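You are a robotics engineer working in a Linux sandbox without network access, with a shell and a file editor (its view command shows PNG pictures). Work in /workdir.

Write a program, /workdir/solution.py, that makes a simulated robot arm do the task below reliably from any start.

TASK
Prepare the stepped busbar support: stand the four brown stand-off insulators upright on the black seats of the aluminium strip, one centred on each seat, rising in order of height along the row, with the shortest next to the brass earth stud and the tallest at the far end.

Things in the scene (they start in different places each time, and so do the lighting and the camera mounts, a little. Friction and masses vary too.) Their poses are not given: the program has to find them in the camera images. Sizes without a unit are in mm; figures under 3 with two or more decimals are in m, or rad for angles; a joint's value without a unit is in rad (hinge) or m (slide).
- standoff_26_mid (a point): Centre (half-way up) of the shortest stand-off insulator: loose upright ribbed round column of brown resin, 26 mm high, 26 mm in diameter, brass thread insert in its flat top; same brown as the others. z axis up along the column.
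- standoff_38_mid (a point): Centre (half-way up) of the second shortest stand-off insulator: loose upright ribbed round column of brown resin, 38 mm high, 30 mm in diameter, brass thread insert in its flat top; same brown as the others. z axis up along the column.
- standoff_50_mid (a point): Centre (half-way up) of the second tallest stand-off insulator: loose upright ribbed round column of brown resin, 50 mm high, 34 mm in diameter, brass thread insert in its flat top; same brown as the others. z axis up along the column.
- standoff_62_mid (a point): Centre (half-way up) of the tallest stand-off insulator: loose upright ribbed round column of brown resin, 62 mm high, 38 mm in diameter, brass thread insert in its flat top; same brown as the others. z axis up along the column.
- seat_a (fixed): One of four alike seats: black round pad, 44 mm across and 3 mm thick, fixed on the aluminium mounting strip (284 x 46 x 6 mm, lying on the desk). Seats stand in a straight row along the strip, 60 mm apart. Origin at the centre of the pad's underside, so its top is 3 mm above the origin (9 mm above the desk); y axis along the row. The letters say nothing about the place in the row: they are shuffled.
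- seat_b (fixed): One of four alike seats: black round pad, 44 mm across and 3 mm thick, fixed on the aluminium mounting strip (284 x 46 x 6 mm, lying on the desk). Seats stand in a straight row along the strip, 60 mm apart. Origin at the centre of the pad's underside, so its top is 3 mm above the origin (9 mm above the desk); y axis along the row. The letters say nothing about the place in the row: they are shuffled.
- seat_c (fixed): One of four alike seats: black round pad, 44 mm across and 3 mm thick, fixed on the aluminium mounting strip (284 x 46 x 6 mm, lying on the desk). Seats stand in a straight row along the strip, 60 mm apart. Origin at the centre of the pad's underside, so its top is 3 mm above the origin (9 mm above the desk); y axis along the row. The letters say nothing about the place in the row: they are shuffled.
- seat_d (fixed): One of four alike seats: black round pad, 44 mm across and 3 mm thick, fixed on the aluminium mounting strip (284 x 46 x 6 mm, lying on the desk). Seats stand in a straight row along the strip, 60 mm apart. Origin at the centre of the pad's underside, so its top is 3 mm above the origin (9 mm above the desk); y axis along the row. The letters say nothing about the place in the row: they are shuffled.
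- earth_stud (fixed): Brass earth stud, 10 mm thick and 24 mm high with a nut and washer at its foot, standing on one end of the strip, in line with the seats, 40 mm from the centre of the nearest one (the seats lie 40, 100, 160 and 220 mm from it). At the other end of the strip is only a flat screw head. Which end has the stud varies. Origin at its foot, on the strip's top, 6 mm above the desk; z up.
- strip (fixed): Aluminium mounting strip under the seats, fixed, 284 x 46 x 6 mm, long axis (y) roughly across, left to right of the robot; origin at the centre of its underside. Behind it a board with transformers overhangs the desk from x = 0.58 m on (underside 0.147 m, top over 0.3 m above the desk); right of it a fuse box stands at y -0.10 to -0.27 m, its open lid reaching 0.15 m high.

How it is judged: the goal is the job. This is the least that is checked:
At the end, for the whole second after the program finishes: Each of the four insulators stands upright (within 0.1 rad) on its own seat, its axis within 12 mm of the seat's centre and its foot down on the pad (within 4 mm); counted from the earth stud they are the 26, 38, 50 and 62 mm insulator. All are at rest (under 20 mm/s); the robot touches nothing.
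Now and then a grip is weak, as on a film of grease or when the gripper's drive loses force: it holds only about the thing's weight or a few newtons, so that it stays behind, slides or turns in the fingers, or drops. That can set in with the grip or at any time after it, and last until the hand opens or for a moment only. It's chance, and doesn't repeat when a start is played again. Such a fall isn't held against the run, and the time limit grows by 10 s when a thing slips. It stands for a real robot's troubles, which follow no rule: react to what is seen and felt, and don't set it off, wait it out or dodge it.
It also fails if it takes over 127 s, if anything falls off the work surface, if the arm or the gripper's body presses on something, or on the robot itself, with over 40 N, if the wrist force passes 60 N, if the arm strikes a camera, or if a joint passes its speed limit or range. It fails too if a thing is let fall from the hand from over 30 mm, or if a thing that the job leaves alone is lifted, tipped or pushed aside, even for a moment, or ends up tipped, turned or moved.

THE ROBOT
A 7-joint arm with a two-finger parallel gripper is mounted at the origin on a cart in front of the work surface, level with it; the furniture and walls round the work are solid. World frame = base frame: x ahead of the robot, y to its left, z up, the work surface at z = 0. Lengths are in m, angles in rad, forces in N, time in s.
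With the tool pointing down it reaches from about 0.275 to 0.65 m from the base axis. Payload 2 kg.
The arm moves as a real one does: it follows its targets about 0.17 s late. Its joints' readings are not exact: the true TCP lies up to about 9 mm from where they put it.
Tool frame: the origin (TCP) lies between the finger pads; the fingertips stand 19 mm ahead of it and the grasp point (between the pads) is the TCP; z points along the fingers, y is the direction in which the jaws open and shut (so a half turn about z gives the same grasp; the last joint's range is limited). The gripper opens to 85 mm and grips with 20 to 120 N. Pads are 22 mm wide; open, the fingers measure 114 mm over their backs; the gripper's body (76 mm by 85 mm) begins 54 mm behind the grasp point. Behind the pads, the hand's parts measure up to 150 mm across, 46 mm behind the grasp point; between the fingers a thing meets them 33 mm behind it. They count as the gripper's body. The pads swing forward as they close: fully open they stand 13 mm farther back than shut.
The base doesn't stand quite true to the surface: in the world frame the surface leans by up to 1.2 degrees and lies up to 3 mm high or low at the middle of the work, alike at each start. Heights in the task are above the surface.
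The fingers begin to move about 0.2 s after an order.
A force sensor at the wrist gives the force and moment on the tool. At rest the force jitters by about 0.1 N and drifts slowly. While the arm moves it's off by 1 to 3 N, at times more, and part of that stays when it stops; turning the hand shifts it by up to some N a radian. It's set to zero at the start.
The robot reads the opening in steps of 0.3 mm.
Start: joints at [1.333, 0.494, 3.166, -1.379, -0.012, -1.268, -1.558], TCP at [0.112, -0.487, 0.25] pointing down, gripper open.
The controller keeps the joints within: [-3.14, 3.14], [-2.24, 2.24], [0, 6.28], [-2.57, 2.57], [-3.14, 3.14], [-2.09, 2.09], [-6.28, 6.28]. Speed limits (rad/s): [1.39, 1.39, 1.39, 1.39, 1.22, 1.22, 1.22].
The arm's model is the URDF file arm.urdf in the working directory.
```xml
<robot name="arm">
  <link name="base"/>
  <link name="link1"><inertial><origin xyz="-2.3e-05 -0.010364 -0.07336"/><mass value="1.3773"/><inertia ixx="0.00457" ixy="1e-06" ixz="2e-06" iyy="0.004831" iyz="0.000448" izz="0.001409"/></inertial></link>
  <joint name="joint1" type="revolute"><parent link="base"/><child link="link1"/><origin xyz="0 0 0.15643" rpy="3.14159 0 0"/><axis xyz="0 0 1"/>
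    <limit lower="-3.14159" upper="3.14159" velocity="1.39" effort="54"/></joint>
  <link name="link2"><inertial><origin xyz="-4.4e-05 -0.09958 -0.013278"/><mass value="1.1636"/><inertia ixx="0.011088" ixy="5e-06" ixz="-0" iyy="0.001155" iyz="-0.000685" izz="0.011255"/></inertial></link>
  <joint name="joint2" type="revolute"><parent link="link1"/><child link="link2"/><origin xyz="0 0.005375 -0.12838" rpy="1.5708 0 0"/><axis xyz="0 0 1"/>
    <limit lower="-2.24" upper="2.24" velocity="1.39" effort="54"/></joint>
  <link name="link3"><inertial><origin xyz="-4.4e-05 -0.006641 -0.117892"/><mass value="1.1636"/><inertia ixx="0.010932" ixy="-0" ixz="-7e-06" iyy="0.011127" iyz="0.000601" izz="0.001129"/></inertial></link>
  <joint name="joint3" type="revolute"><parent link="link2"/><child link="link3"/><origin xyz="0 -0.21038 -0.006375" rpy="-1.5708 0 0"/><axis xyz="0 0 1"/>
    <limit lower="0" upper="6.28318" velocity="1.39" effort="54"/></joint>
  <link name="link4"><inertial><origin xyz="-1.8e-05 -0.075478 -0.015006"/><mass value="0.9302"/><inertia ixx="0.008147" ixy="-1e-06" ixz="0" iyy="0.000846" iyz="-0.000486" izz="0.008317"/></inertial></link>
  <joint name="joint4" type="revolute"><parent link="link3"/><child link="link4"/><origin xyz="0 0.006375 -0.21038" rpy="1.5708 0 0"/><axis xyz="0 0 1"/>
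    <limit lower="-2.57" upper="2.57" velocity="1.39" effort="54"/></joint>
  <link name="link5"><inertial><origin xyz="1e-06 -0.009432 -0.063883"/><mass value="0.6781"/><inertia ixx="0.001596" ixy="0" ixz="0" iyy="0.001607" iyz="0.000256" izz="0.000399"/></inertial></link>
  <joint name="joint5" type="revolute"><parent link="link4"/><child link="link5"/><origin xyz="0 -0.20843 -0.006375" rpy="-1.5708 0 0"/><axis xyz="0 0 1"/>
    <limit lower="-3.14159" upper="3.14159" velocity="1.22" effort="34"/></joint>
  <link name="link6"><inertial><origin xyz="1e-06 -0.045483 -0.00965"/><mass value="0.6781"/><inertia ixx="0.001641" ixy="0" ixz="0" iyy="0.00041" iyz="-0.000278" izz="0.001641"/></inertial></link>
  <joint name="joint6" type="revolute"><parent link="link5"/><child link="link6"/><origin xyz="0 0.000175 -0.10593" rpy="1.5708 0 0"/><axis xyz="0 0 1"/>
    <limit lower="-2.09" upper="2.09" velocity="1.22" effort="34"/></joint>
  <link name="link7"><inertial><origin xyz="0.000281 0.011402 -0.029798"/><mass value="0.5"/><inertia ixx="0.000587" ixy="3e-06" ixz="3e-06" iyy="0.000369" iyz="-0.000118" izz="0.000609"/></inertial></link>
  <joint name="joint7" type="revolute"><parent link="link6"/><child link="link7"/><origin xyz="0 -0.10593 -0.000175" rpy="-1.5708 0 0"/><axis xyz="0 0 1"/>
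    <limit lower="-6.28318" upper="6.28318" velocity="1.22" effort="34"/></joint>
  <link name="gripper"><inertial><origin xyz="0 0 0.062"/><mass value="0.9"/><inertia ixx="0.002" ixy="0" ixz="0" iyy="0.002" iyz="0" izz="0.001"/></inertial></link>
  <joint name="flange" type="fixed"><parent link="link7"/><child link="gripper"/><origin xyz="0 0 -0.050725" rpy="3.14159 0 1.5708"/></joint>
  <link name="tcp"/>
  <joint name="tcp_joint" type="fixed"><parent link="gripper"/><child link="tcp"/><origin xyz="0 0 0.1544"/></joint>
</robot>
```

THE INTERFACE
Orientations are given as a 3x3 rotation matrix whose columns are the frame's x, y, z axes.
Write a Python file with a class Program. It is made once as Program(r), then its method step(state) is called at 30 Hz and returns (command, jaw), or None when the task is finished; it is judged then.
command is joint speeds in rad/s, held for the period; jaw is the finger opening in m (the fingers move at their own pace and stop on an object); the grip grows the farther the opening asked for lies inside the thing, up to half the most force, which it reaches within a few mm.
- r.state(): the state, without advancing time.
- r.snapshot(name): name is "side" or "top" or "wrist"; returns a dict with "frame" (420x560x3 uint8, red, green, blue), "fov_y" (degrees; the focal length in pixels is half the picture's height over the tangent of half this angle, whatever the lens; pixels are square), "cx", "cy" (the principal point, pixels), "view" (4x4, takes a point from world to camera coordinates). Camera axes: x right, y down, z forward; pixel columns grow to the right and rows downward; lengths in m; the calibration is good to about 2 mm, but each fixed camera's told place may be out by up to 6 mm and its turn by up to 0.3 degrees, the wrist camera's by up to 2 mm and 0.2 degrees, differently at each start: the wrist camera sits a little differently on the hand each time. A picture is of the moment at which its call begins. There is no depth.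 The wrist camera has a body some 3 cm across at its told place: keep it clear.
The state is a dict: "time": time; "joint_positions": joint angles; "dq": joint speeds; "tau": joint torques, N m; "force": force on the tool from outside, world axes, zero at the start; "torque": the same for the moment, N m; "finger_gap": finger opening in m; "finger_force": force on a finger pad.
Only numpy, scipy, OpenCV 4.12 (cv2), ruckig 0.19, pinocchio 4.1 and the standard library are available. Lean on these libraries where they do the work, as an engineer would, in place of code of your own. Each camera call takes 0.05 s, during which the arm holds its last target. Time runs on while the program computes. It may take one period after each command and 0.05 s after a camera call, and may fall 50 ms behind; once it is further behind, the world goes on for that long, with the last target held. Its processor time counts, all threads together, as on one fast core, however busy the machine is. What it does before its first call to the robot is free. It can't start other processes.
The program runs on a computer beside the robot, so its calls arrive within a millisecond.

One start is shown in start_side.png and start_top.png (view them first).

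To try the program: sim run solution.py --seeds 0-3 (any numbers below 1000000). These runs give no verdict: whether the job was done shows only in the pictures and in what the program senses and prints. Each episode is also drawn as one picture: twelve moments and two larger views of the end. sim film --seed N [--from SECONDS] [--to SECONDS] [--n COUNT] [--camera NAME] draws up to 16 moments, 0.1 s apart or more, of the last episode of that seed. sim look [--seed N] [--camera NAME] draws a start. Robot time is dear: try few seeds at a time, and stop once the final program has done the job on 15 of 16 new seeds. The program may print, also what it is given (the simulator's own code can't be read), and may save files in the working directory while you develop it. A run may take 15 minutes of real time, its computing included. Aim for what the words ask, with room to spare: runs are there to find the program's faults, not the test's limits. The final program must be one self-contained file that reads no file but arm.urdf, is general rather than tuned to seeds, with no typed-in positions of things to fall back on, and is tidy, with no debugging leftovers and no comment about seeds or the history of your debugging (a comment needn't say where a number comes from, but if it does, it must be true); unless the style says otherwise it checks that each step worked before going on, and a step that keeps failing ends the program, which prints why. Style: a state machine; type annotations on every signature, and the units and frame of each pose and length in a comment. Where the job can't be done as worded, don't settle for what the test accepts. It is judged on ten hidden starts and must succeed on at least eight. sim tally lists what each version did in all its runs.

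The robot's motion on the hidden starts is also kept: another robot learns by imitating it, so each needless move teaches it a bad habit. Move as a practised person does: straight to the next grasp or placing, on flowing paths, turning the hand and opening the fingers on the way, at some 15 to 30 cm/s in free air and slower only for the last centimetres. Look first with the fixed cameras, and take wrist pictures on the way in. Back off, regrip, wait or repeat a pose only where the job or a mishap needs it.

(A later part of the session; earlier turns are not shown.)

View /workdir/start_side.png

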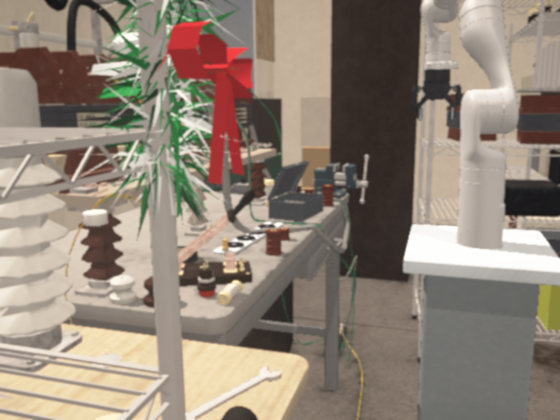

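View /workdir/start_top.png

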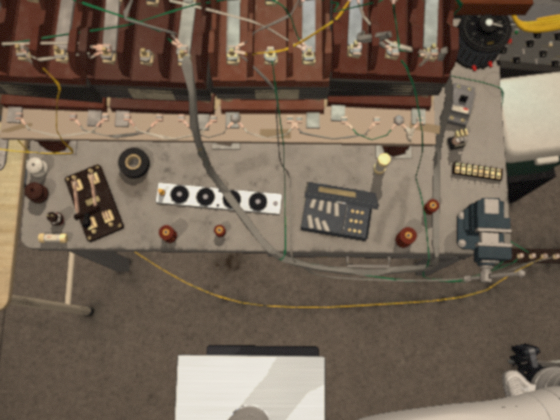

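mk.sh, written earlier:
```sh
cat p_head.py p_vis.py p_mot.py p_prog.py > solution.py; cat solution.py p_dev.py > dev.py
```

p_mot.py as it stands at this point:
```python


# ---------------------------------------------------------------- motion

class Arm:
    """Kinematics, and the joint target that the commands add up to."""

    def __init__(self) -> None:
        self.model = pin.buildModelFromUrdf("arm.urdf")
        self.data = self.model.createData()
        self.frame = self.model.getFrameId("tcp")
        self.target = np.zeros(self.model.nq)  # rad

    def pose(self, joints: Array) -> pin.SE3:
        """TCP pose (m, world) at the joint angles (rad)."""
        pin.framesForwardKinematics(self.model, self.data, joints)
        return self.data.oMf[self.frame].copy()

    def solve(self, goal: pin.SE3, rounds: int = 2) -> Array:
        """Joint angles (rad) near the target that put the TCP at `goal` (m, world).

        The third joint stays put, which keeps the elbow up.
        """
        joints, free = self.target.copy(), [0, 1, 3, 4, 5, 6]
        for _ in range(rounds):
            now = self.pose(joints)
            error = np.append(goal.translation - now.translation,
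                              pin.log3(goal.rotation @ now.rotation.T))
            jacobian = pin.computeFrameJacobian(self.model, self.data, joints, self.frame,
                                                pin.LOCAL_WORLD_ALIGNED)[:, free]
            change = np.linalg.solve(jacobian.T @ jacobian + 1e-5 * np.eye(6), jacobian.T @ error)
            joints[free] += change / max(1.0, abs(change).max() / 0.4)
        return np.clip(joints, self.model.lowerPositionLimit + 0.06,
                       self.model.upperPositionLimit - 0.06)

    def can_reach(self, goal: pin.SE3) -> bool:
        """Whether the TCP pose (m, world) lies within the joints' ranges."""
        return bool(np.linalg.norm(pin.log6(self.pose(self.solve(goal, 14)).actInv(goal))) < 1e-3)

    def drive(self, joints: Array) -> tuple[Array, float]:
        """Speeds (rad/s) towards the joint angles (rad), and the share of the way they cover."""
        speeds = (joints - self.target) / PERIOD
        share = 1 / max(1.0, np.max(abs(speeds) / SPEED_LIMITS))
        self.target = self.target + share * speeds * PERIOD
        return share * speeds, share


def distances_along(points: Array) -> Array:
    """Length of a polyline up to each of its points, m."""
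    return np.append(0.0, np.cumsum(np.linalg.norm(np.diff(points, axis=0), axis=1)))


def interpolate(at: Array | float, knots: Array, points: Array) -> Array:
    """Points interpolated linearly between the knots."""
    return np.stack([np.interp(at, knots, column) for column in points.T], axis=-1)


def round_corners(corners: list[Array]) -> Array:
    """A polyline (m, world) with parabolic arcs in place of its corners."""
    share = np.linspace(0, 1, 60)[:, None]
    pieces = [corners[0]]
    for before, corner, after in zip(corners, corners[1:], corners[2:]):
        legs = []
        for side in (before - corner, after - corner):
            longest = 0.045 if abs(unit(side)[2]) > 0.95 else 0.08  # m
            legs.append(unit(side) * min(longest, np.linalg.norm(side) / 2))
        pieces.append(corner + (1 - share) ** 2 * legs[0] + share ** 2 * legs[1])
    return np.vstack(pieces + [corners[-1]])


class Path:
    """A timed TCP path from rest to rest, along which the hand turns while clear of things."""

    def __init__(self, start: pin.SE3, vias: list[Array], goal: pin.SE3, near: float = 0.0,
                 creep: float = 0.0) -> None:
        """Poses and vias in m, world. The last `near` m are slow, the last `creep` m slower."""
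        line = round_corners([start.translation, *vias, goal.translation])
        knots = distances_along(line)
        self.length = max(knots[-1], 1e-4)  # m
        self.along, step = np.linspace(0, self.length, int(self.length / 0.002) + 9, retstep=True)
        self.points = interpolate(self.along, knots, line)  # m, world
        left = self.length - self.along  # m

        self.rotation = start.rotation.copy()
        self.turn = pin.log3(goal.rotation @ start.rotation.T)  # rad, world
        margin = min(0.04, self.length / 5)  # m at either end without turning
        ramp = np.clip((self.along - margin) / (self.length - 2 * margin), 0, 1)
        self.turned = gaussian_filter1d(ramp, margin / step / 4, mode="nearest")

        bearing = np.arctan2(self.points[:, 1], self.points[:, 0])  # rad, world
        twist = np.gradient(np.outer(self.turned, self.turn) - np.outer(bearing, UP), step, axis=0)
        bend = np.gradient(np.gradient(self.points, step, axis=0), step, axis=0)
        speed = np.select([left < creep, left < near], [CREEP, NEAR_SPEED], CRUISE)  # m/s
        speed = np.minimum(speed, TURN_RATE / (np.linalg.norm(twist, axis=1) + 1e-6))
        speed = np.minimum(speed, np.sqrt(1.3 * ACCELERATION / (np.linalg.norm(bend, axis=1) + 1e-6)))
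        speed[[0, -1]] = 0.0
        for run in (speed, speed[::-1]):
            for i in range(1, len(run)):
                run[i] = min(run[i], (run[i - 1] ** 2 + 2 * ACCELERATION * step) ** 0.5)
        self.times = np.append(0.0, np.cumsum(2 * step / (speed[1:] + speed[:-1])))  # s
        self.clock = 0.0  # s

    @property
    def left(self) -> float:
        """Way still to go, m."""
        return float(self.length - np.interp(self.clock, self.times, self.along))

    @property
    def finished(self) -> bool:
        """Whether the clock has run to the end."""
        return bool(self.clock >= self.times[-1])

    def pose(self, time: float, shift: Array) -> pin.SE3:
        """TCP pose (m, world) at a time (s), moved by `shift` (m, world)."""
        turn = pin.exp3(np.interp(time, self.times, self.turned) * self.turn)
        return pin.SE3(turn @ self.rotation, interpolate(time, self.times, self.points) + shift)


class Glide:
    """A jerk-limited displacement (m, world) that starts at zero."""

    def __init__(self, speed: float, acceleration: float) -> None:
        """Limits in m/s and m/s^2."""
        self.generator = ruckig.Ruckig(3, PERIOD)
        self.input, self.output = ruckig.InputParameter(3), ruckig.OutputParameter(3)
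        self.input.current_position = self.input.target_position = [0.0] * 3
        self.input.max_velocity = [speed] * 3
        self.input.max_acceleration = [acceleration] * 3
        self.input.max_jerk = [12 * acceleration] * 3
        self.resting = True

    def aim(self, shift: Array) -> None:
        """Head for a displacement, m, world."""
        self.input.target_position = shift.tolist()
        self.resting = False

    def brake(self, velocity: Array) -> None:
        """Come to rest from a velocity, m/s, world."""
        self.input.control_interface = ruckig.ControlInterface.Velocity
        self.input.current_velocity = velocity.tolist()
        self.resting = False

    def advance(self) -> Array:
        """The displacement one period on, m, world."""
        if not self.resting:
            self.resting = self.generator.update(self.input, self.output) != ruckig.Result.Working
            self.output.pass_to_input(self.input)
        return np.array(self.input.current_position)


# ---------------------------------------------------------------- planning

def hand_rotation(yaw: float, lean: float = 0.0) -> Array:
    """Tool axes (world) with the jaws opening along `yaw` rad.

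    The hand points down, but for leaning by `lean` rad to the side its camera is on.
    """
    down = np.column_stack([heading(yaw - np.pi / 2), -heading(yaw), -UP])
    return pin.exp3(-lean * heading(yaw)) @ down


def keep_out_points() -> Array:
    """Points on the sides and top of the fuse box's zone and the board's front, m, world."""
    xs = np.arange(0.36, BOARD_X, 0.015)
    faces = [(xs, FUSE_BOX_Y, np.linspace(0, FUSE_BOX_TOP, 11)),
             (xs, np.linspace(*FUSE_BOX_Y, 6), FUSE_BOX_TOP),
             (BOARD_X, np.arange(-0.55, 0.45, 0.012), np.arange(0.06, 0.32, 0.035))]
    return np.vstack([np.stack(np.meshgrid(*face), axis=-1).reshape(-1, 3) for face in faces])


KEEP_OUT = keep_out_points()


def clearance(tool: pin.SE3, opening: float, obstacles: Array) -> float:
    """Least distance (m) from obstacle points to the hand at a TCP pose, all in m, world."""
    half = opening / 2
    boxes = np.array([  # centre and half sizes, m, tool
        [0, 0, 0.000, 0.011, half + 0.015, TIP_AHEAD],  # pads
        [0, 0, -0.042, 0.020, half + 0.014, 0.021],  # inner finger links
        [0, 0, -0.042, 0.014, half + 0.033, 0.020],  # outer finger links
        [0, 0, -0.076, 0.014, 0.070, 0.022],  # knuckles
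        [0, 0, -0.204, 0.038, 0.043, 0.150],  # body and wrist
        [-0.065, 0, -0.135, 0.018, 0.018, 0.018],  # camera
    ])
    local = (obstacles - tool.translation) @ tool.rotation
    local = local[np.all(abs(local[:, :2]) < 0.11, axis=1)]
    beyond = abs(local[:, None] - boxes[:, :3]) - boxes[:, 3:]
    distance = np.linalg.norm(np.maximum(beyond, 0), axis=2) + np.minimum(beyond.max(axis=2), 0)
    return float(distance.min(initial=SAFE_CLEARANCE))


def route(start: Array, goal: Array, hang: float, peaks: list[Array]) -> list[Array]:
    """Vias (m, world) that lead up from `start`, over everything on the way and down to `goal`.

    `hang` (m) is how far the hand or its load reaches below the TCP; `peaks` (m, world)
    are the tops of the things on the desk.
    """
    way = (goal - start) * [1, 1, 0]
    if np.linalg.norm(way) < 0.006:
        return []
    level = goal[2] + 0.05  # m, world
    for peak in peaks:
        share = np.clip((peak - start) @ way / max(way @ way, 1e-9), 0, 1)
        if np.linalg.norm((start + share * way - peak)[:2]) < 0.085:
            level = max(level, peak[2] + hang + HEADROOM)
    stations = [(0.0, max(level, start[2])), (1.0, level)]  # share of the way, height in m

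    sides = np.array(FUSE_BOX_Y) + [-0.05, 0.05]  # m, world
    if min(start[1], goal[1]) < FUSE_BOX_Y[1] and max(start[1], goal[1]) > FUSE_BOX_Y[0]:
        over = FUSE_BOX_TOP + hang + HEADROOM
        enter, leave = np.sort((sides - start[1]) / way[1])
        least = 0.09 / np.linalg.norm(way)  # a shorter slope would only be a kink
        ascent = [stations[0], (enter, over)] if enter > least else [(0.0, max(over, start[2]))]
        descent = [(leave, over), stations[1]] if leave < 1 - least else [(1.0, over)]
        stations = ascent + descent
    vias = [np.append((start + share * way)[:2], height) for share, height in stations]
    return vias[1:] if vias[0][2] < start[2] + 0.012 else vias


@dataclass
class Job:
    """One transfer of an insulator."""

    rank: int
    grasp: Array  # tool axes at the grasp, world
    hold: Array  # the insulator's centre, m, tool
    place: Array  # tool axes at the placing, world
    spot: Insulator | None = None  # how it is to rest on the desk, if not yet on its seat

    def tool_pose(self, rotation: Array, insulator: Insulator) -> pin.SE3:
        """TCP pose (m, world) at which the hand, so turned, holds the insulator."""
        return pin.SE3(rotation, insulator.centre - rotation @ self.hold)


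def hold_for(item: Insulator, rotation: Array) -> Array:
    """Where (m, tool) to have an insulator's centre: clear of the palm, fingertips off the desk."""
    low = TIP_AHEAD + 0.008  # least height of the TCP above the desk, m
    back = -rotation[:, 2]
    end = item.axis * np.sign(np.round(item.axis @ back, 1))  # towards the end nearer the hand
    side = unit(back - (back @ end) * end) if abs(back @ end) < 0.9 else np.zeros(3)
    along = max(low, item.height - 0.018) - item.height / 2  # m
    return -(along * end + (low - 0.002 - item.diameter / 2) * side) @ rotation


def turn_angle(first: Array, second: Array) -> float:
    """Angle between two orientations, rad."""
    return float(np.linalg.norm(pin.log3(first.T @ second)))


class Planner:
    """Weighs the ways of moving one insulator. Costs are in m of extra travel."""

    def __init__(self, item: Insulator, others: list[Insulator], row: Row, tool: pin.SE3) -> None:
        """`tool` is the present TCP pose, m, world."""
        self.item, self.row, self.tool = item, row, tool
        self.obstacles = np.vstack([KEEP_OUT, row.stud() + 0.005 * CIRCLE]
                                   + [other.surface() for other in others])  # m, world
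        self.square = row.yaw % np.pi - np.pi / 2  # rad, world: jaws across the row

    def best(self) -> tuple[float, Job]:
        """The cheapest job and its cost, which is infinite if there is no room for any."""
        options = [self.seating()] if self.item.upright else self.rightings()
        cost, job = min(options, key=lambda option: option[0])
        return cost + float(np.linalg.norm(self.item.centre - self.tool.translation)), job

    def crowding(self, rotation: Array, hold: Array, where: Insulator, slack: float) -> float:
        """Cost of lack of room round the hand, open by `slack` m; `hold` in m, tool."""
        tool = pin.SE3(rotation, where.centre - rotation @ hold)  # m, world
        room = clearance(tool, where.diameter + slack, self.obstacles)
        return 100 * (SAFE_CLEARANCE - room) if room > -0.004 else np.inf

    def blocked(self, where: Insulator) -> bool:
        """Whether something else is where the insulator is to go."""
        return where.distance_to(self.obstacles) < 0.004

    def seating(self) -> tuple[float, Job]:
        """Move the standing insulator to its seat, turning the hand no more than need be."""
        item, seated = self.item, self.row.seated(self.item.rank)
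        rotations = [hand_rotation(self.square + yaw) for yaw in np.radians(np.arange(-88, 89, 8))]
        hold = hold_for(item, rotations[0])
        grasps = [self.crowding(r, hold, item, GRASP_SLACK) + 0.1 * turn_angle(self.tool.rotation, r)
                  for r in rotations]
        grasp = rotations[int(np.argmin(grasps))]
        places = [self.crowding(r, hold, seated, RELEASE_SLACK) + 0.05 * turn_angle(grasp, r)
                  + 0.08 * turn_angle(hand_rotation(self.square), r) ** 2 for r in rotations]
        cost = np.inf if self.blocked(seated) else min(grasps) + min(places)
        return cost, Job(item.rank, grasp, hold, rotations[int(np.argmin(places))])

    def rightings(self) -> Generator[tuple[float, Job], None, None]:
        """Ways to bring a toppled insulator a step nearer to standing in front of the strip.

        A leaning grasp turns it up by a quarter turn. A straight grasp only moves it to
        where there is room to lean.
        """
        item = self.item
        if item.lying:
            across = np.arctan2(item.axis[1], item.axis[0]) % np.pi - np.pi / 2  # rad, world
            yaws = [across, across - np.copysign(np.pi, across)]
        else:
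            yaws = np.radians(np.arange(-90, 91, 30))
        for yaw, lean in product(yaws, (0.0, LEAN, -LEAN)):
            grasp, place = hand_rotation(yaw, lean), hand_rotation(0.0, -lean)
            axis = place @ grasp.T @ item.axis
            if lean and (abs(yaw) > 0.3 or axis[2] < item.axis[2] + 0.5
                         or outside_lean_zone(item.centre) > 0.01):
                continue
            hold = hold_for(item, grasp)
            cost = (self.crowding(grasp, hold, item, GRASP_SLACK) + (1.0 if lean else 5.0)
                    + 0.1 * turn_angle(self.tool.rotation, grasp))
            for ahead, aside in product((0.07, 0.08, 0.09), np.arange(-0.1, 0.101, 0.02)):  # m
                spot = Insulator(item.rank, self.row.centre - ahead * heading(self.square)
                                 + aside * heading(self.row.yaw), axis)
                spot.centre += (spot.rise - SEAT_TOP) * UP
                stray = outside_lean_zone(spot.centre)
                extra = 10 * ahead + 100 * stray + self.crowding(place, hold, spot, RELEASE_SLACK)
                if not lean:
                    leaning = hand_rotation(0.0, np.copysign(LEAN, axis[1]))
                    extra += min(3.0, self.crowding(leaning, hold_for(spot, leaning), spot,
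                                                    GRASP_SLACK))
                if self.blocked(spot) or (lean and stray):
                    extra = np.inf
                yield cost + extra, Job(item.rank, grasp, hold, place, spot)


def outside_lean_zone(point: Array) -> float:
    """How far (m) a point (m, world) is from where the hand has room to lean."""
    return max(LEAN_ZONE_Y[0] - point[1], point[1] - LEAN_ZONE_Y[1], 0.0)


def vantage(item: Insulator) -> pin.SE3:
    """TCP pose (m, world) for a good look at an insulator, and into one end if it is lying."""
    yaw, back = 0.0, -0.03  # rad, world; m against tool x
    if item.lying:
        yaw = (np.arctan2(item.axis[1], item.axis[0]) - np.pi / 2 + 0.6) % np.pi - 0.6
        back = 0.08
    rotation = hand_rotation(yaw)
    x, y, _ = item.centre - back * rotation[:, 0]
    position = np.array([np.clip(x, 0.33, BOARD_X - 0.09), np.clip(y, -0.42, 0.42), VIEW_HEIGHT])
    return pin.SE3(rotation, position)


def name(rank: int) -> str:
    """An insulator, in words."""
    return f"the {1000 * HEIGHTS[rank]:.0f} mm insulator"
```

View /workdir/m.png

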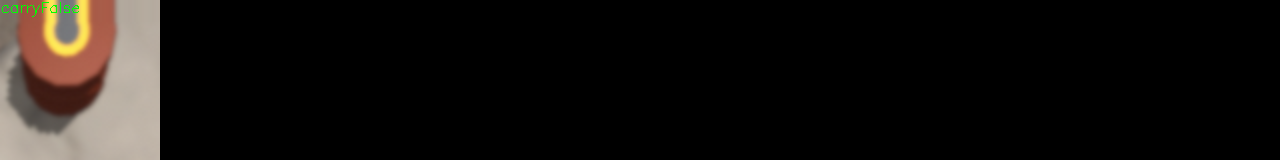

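```bash
cd /workdir; python3 - <<'E'
s=open('p_mot.py').read()
if 'def can_reach' in s:
    i=s.index("    def can_reach");j=s.index("    def drive")
    s=s[:i]+s[j:]
    s=s.replace("goal: pin.SE3, rounds: int = 2)","goal: pin.SE3)").replace("range(rounds)","range(2)")
open('p_mot.py','w').write(s)
s=open('p_dev.py').read()
s=s.replace("s.on_seat","s.row.seated")
open('p_dev.py','w').write(s)
E
cat > p_fault.py <<'E'

_D=Program
class Program(_D):
    n=0;t0=None
    def carry(s):
        s.n+=1
        rng=np.random.default_rng(int(s.robot.pics[0][2]['frame'].astype(int).sum()))
        if MODE=='topple' and s.n==3:
            st=s.commanded_pose();yaw=rng.uniform(-.5,.1)
            g=pin.SE3(hand_rotation(yaw,-1.0),np.array([.43,.18,.105]))
            yield from s.follow(Path(st,[st.translation+.12*UP,g.translation+.06*UP],g),lambda:g,(),s.jaw)
            for _ in range(8): yield s.hold_still()
            yield from s.open_hand(.02)
            for _ in range(8): yield s.hold_still()
            h=pin.SE3(hand_rotation(0),np.array([.45,.15,.13]))
            yield from s.follow(Path(g,[],h),lambda:h,(),s.jaw)
            s.insulators[s.job.rank].centre[:2]=h.translation[:2];s.sought={s.job.rank}
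            return State.SEARCH
        if MODE=='drop' and s.n in(1,3):
            s.t0=s.sensed['time']+(rng.choice([.0,.3,2.1]) if s.n==1 else rng.uniform(.3,1.));print('inject',s.t0)
        return (yield from _P.carry(s))
    def step(s,st):
        c=super().step(st)
        if c and s.t0 and 0<st['time']-s.t0<.3: return c[0],DIAMETERS[s.job.rank]+.004
        return c
E
cat >> mk.sh <<'E'
for m in topple drop; do (cat dev.py p_fault.py; echo "MODE='$m'") > f_$m.py; done
E
sh mk.sh; sim run f_drop.py --seeds 10-11; sim run f_topple.py --seeds 12-13
```

```text
seed 10: ran (14.37 s)
  peaks (forces smoothed over 0.04 s; joint_speed as a share of its limit): {'wrist_N': 2.08, 'joint_speed': 0.76}
  printed:
    0.1 choose>REACH rank 1 at [ 483.2 -401.    19. ] yaw (11, 0)->(43, 0) spot None
    2.9 grip>CARRY gap 27.7 F 59 foot [ 486.6 -396.8   -3. ] hold [0. 0. 8.]
    inject 2.8667
    The grip on the 38 mm insulator gave way in the lift; putting it back.
    3.4 carry>CARRY err [ 0.1 -0.1 39.2] hold [0. 0. 8.] f [ 0.9 -0.4 -0.3] F 0 row [502.8  92.3   9. ]
    Lost hold of the 38 mm insulator; looking for it.
    3.6 carry>SEARCH err [ 0.  -0.  48.4] hold [0. 0. 8.] f [ 0.2 -0.1 -0.1] F 0 row [502.8  92.3   9. ]
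    4.4 search>CHOOSE [ 405.9 -339.4    9.7] [ 486.7 -394.8   17.3] [402.1 172.7  25. ] [420.4  33.8  31. ]
    4.5 choose>REACH rank 1 at [ 486.7 -394.8   17.3] yaw (11, 0)->(43, 0) spot None
    5.7 grip>CARRY gap 27.5 F 59 foot [ 486.7 -394.7   -1.4] hold [0. 0. 8.]
    inject 6.509662756638227
    Lost hold of the 38 mm insulator; looking for it.
    7.4 carry>SEARCH err [  -9.7 -290.4  173.2] hold [0. 0. 8.] f [-0.3  0.8 -1.1] F 0 row [502.8  92.3   9. ]
    Stopped in SEARCH: the 38 mm insulator cannot be found at rest within reach.
    log 79888049
seed 11: ran (11.88 s)
  peaks (forces smoothed over 0.04 s; joint_speed as a share of its limit): {'wrist_N': 9.82, 'joint_speed': 0.67}
  printed:
    0.1 choose>REACH rank 1 at [ 395. -365.   19.] yaw (34, 0)->(10, 0) spot None
    2.7 grip>CARRY gap 28.0 F 60 foot [ 410.2 -358.6  -11.5] hold [0. 0. 8.]
    inject 4.800000000000001
    Lost hold of the 38 mm insulator; looking for it.
    5.7 carry>SEARCH err [-0.   1.8 40.7] hold [0.  0.  5.9] f [-0.1  1.6 -2.6] F 0 row [485.9 119.5  11.5]
    Stopped in SEARCH: the 38 mm insulator cannot be found at rest within reach.
    log 73330489
seed 10 drawn, picture: /workdir/pics/film_19_10.png
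seed 11 drawn, picture: /workdir/pics/film_19_11.png
2 run
seed 12: stopped at 45.98 s: the program stopped with an error, or used up its computing time (45.98 s, 0.06 s of it while the program computed)
  peaks (forces smoothed over 0.04 s; joint_speed as a share of its limit): {'wrist_N': 8.33, 'joint_speed': 0.88}
  printed:
    Traceback (most recent call last):
      File "/workdir/f_topple.py", line 1260, in step
        c=super().step(st)
      File "/workdir/f_topple.py", line 1233, in step
        c=super().step(st);s.log.append((s.cur,st,s.arm.target.copy(),s.jaw))
      File "/workdir/f_topple.py", line 843, in step
        return next(self.commands, None)
      File "/workdir/f_topple.py", line 856, in run
        state = yield from handlers[state]()
                ^^^^^^^^^^^^^^^^^^^^^^^^^^^^
      File "/workdir/f_topple.py", line 1227, in g
        if n=='inspect':x=' '.join(str((i.centre-s.row.seated(i.rank).centre)*1e3) for i in s.insulators)+str(s.unseen)
                                                                                                              ^^^^^^^^
    AttributeError: 'Program' object has no attribute 'unseen'
    0.1 choose>REACH rank 0 at [ 480.2 -372.    13. ] yaw (11, 0)->(35, 0) spot None
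    2.9 grip>CARRY gap 23.2 F 59 foot [ 484.3 -366.6   -2.6] hold [ 0.  0. 14.]
    6.8 carry>RELEASE err [0.1 0.1 2.7] hold [ 0.   0.  10.8] f [-1.7 -0.7  6.3] F 59 row [484.4 148.2  16.5]
    7.1 choose>REACH rank 1 at [391.1 233.3  27.6] yaw (36, 0)->(12, 0) spot None
    9.1 grip>CARRY gap 27.5 F 59 foot [391.5 232.9   8.2] hold [0. 0. 8.]
    10.8 carry>RELEASE err [-0.  -0.1  2.2] hold [0.  0.  6.8] f [-1.4 -0.8  7.3] F 59 row [484.4 148.2  16.5]
    11.1 choose>REACH rank 3 at [417.6  64.4  37.2] yaw (12, 0)->(12, 0) spot None
    13.2 grip>CARRY gap 35.7 F 60 foot [418.6  65.    7.3] hold [ 0.  0. 13.]
    18.3 carry>SEARCH err [-34.3  97.3  67. ] hold [ 0.  0. 13.] f [ 0.7  1.2 -0.1] F 0 row [485.4 149.2  14.6]
    19.9 search>CHOOSE [491.2 240.   26.6] [487.  178.   32.6] [ 404.1 -338.9   25.3] [402.9 130.4  37.4][ -0.  -0. -10.]
    19.9 choose>REACH rank 2 at [ 404.1 -338.9   25.3] yaw (-51, 0)->(-43, 0) spot None
    23.2 grip>CARRY gap 31.7 F 59 foot [ 405.9 -339.1    1.2] hold [0. 0. 7.]
    26.6 carry>RELEASE err [0.1 0.1 4.9] hold [0.  0.  6.7] f [-2.4 -0.3  9.5] F 60 row [486.3 148.6  13.7]
    26.9 choose>REACH rank 3 at [403.7 131.5  37.6] yaw (0, 45)->(0, -45) spot [404.3 113.1  23.7]
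    29.3 grip>CARRY gap 34.2 F 60 foot [404.3 129.   68.6] hold [-4.9  0.  13.4]
    32.7 carry>RELEASE err [0.1 0.1 5.2] hold [-4.9  0.  13.4] f [-1.  -1.   7.8] F 60 row [486.3 148.6  13.7]
    33.0 choose>REACH rank 3 at [404.4 113.2  23.7] yaw (0, 45)->(0, -45) spot [394.3 113.6  35.7]
    36.5 grip>CARRY gap 34.8 F 60 foot [421.1  80.2  25.4] hold [ 4.9 -0.  13.4]
    39.8 carry>RELEASE err [0.  0.1 5.7] hold [ 4.9 -0.  13.4] f [-1.  -1.8  7.4] F 60 row [486.3 148.6  13.7]
    40.1 choose>REACH rank 3 at [394.3 113.7  35.7] yaw (-27, 0)->(-19, 0) spot None
    42.9 grip>CARRY gap 35.9 F 60 foot [393.2 113.2   8.4] hold [-0. -0. 13.]
    44.7 carry>RELEASE err [-0.2 -0.1  4.5] hold [-0.  -0.  12.6] f [-2.6  0.1  8.4] F 61 row [486.3 148.6  13.7]
seed 13: stopped at 48.71 s: the program stopped with an error, or used up its computing time (48.71 s, 0.14 s of it while the program computed)
  peaks (forces smoothed over 0.04 s; joint_speed as a share of its limit): {'wrist_N': 7.57, 'joint_speed': 0.88}
  printed:
    Traceback (most recent call last):
      File "/workdir/f_topple.py", line 1260, in step
        c=super().step(st)
      File "/workdir/f_topple.py", line 1233, in step
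        c=super().step(st);s.log.append((s.cur,st,s.arm.target.copy(),s.jaw))
      File "/workdir/f_topple.py", line 843, in step
        return next(self.commands, None)
      File "/workdir/f_topple.py", line 856, in run
        state = yield from handlers[state]()
                ^^^^^^^^^^^^^^^^^^^^^^^^^^^^
      File "/workdir/f_topple.py", line 1227, in g
        if n=='inspect':x=' '.join(str((i.centre-s.row.seated(i.rank).centre)*1e3) for i in s.insulators)+str(s.unseen)
                                                                                                              ^^^^^^^^
    AttributeError: 'Program' object has no attribute 'unseen'
    0.1 choose>REACH rank 1 at [ 484.5 -383.1   19. ] yaw (13, 0)->(53, 0) spot None
    2.9 grip>CARRY gap 27.5 F 59 foot [ 484.4 -373.8    0.6] hold [0. 0. 8.]
    6.5 carry>RELEASE err [-0.   0.1  3.9] hold [0.  0.  5.8] f [-0.3 -0.7  7. ] F 60 row [495.3 143.1  16.6]
    6.8 choose>REACH rank 2 at [402.4 192.   32.9] yaw (53, 0)->(13, 0) spot None
    8.8 grip>CARRY gap 31.7 F 59 foot [402.1 191.9   8.8] hold [0. 0. 7.]
    10.7 carry>RELEASE err [ 0.  -0.1  2.3] hold [0.  0.  6.1] f [-1.2 -0.2  7.8] F 60 row [495.9 142.8  16.4]
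    11.0 choose>REACH rank 3 at [419.5  58.8  40.5] yaw (13, 0)->(13, 0) spot None
    13.1 grip>CARRY gap 35.7 F 60 foot [419.6  58.9   8.8] hold [ 0.  0. 13.]
    17.6 carry>SEARCH err [-46.6 102.3  66.4] hold [ 0.  0. 13.] f [ 0.6  1.3 -0.6] F 0 row [496.7 143.6  15.6]
    19.2 search>CHOOSE [ 412.7 -342.8   15.6] [499.3 173.3  34.6] [495.9 111.6  40.6] [419.4 117.9  39. ][ -0.  -0. -10.]
    19.4 choose>REACH rank 0 at [ 412.7 -342.8   15.6] yaw (53, 0)->(37, 0) spot None
    22.9 grip>CARRY gap 22.6 F 59 foot [ 410.5 -342.1    1. ] hold [ 0.  0. 14.]
    The grip on the 26 mm insulator gave way in the lift; putting it back.
    23.2 carry>CARRY err [-0.3  0.2 12.1] hold [ 0.  0. 14.] f [ 0.3 -0.2 -0.3] F 2 row [496.8 143.   15.5]
    Lost hold of the 26 mm insulator; looking for it.
    23.4 carry>SEARCH err [ 0.  -0.  13.6] hold [ 0.   0.  19.8] f [ 0.1 -0.5 -0.1] F 0 row [496.8 143.   15.5]
    24.3 search>CHOOSE [ 411.9 -341.6   12.4] [499.3 173.3  34.6] [495.9 111.6  40.6] [419.4 117.9  39. ][ -0.  -0. -10.]
    24.4 choose>REACH rank 0 at [ 411.9 -341.6   12.4] yaw (53, 0)->(37, 0) spot None
    25.3 grip>CARRY gap 22.9 F 59 foot [ 412.1 -341.8   -1.2] hold [ 0.  0. 14.]
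    29.1 carry>RELEASE err [ 0.2 -0.   3.4] hold [ 0.   0.  13.3] f [-1.1 -1.6  7. ] F 59 row [495.6 142.5  15.4]
    29.5 choose>REACH rank 3 at [418.6 119.1  39. ] yaw (0, 45)->(0, -45) spot [414.  106.   25.4]
    32.1 grip>CARRY gap 34.2 F 60 foot [420.3 118.   70.1] hold [-4.9  0.  13.4]
    35.4 carry>RELEASE err [0.1 0.1 5.2] hold [-4.9  0.  13.4] f [-0.7 -2.4  7. ] F 60 row [495.6 142.5  15.4]
    35.7 choose>REACH rank 3 at [414.1 106.   25.4] yaw (0, 45)->(0, -45) spot [414.  106.   37.4]
    39.1 grip>CARRY gap 34.5 F 60 foot [395.4  76.2  27.1] hold [ 4.9 -0.  13.4]
    42.4 carry>RELEASE err [0.1 0.  5.4] hold [ 4.9 -0.  13.4] f [-0.6 -2.2  7.7] F 60 row [495.6 142.5  15.4]
    42.7 choose>REACH rank 3 at [414.1 106.   37.4] yaw (-34, 0)->(-18, 0) spot None
    45.6 grip>CARRY gap 35.7 F 60 foot [413.7 107.    9.5] hold [-0. -0. 13.]
    47.5 carry>RELEASE err [-0.1 -0.1  3.6] hold [-0.  -0.  12.8] f [-1.4  0.2  8.9] F 61 row [495.6 142.5  15.4]
seed 12 drawn, picture: /workdir/pics/film_21_12.png
seed 13 drawn, picture: /workdir/pics/film_21_13.png
2 run
```

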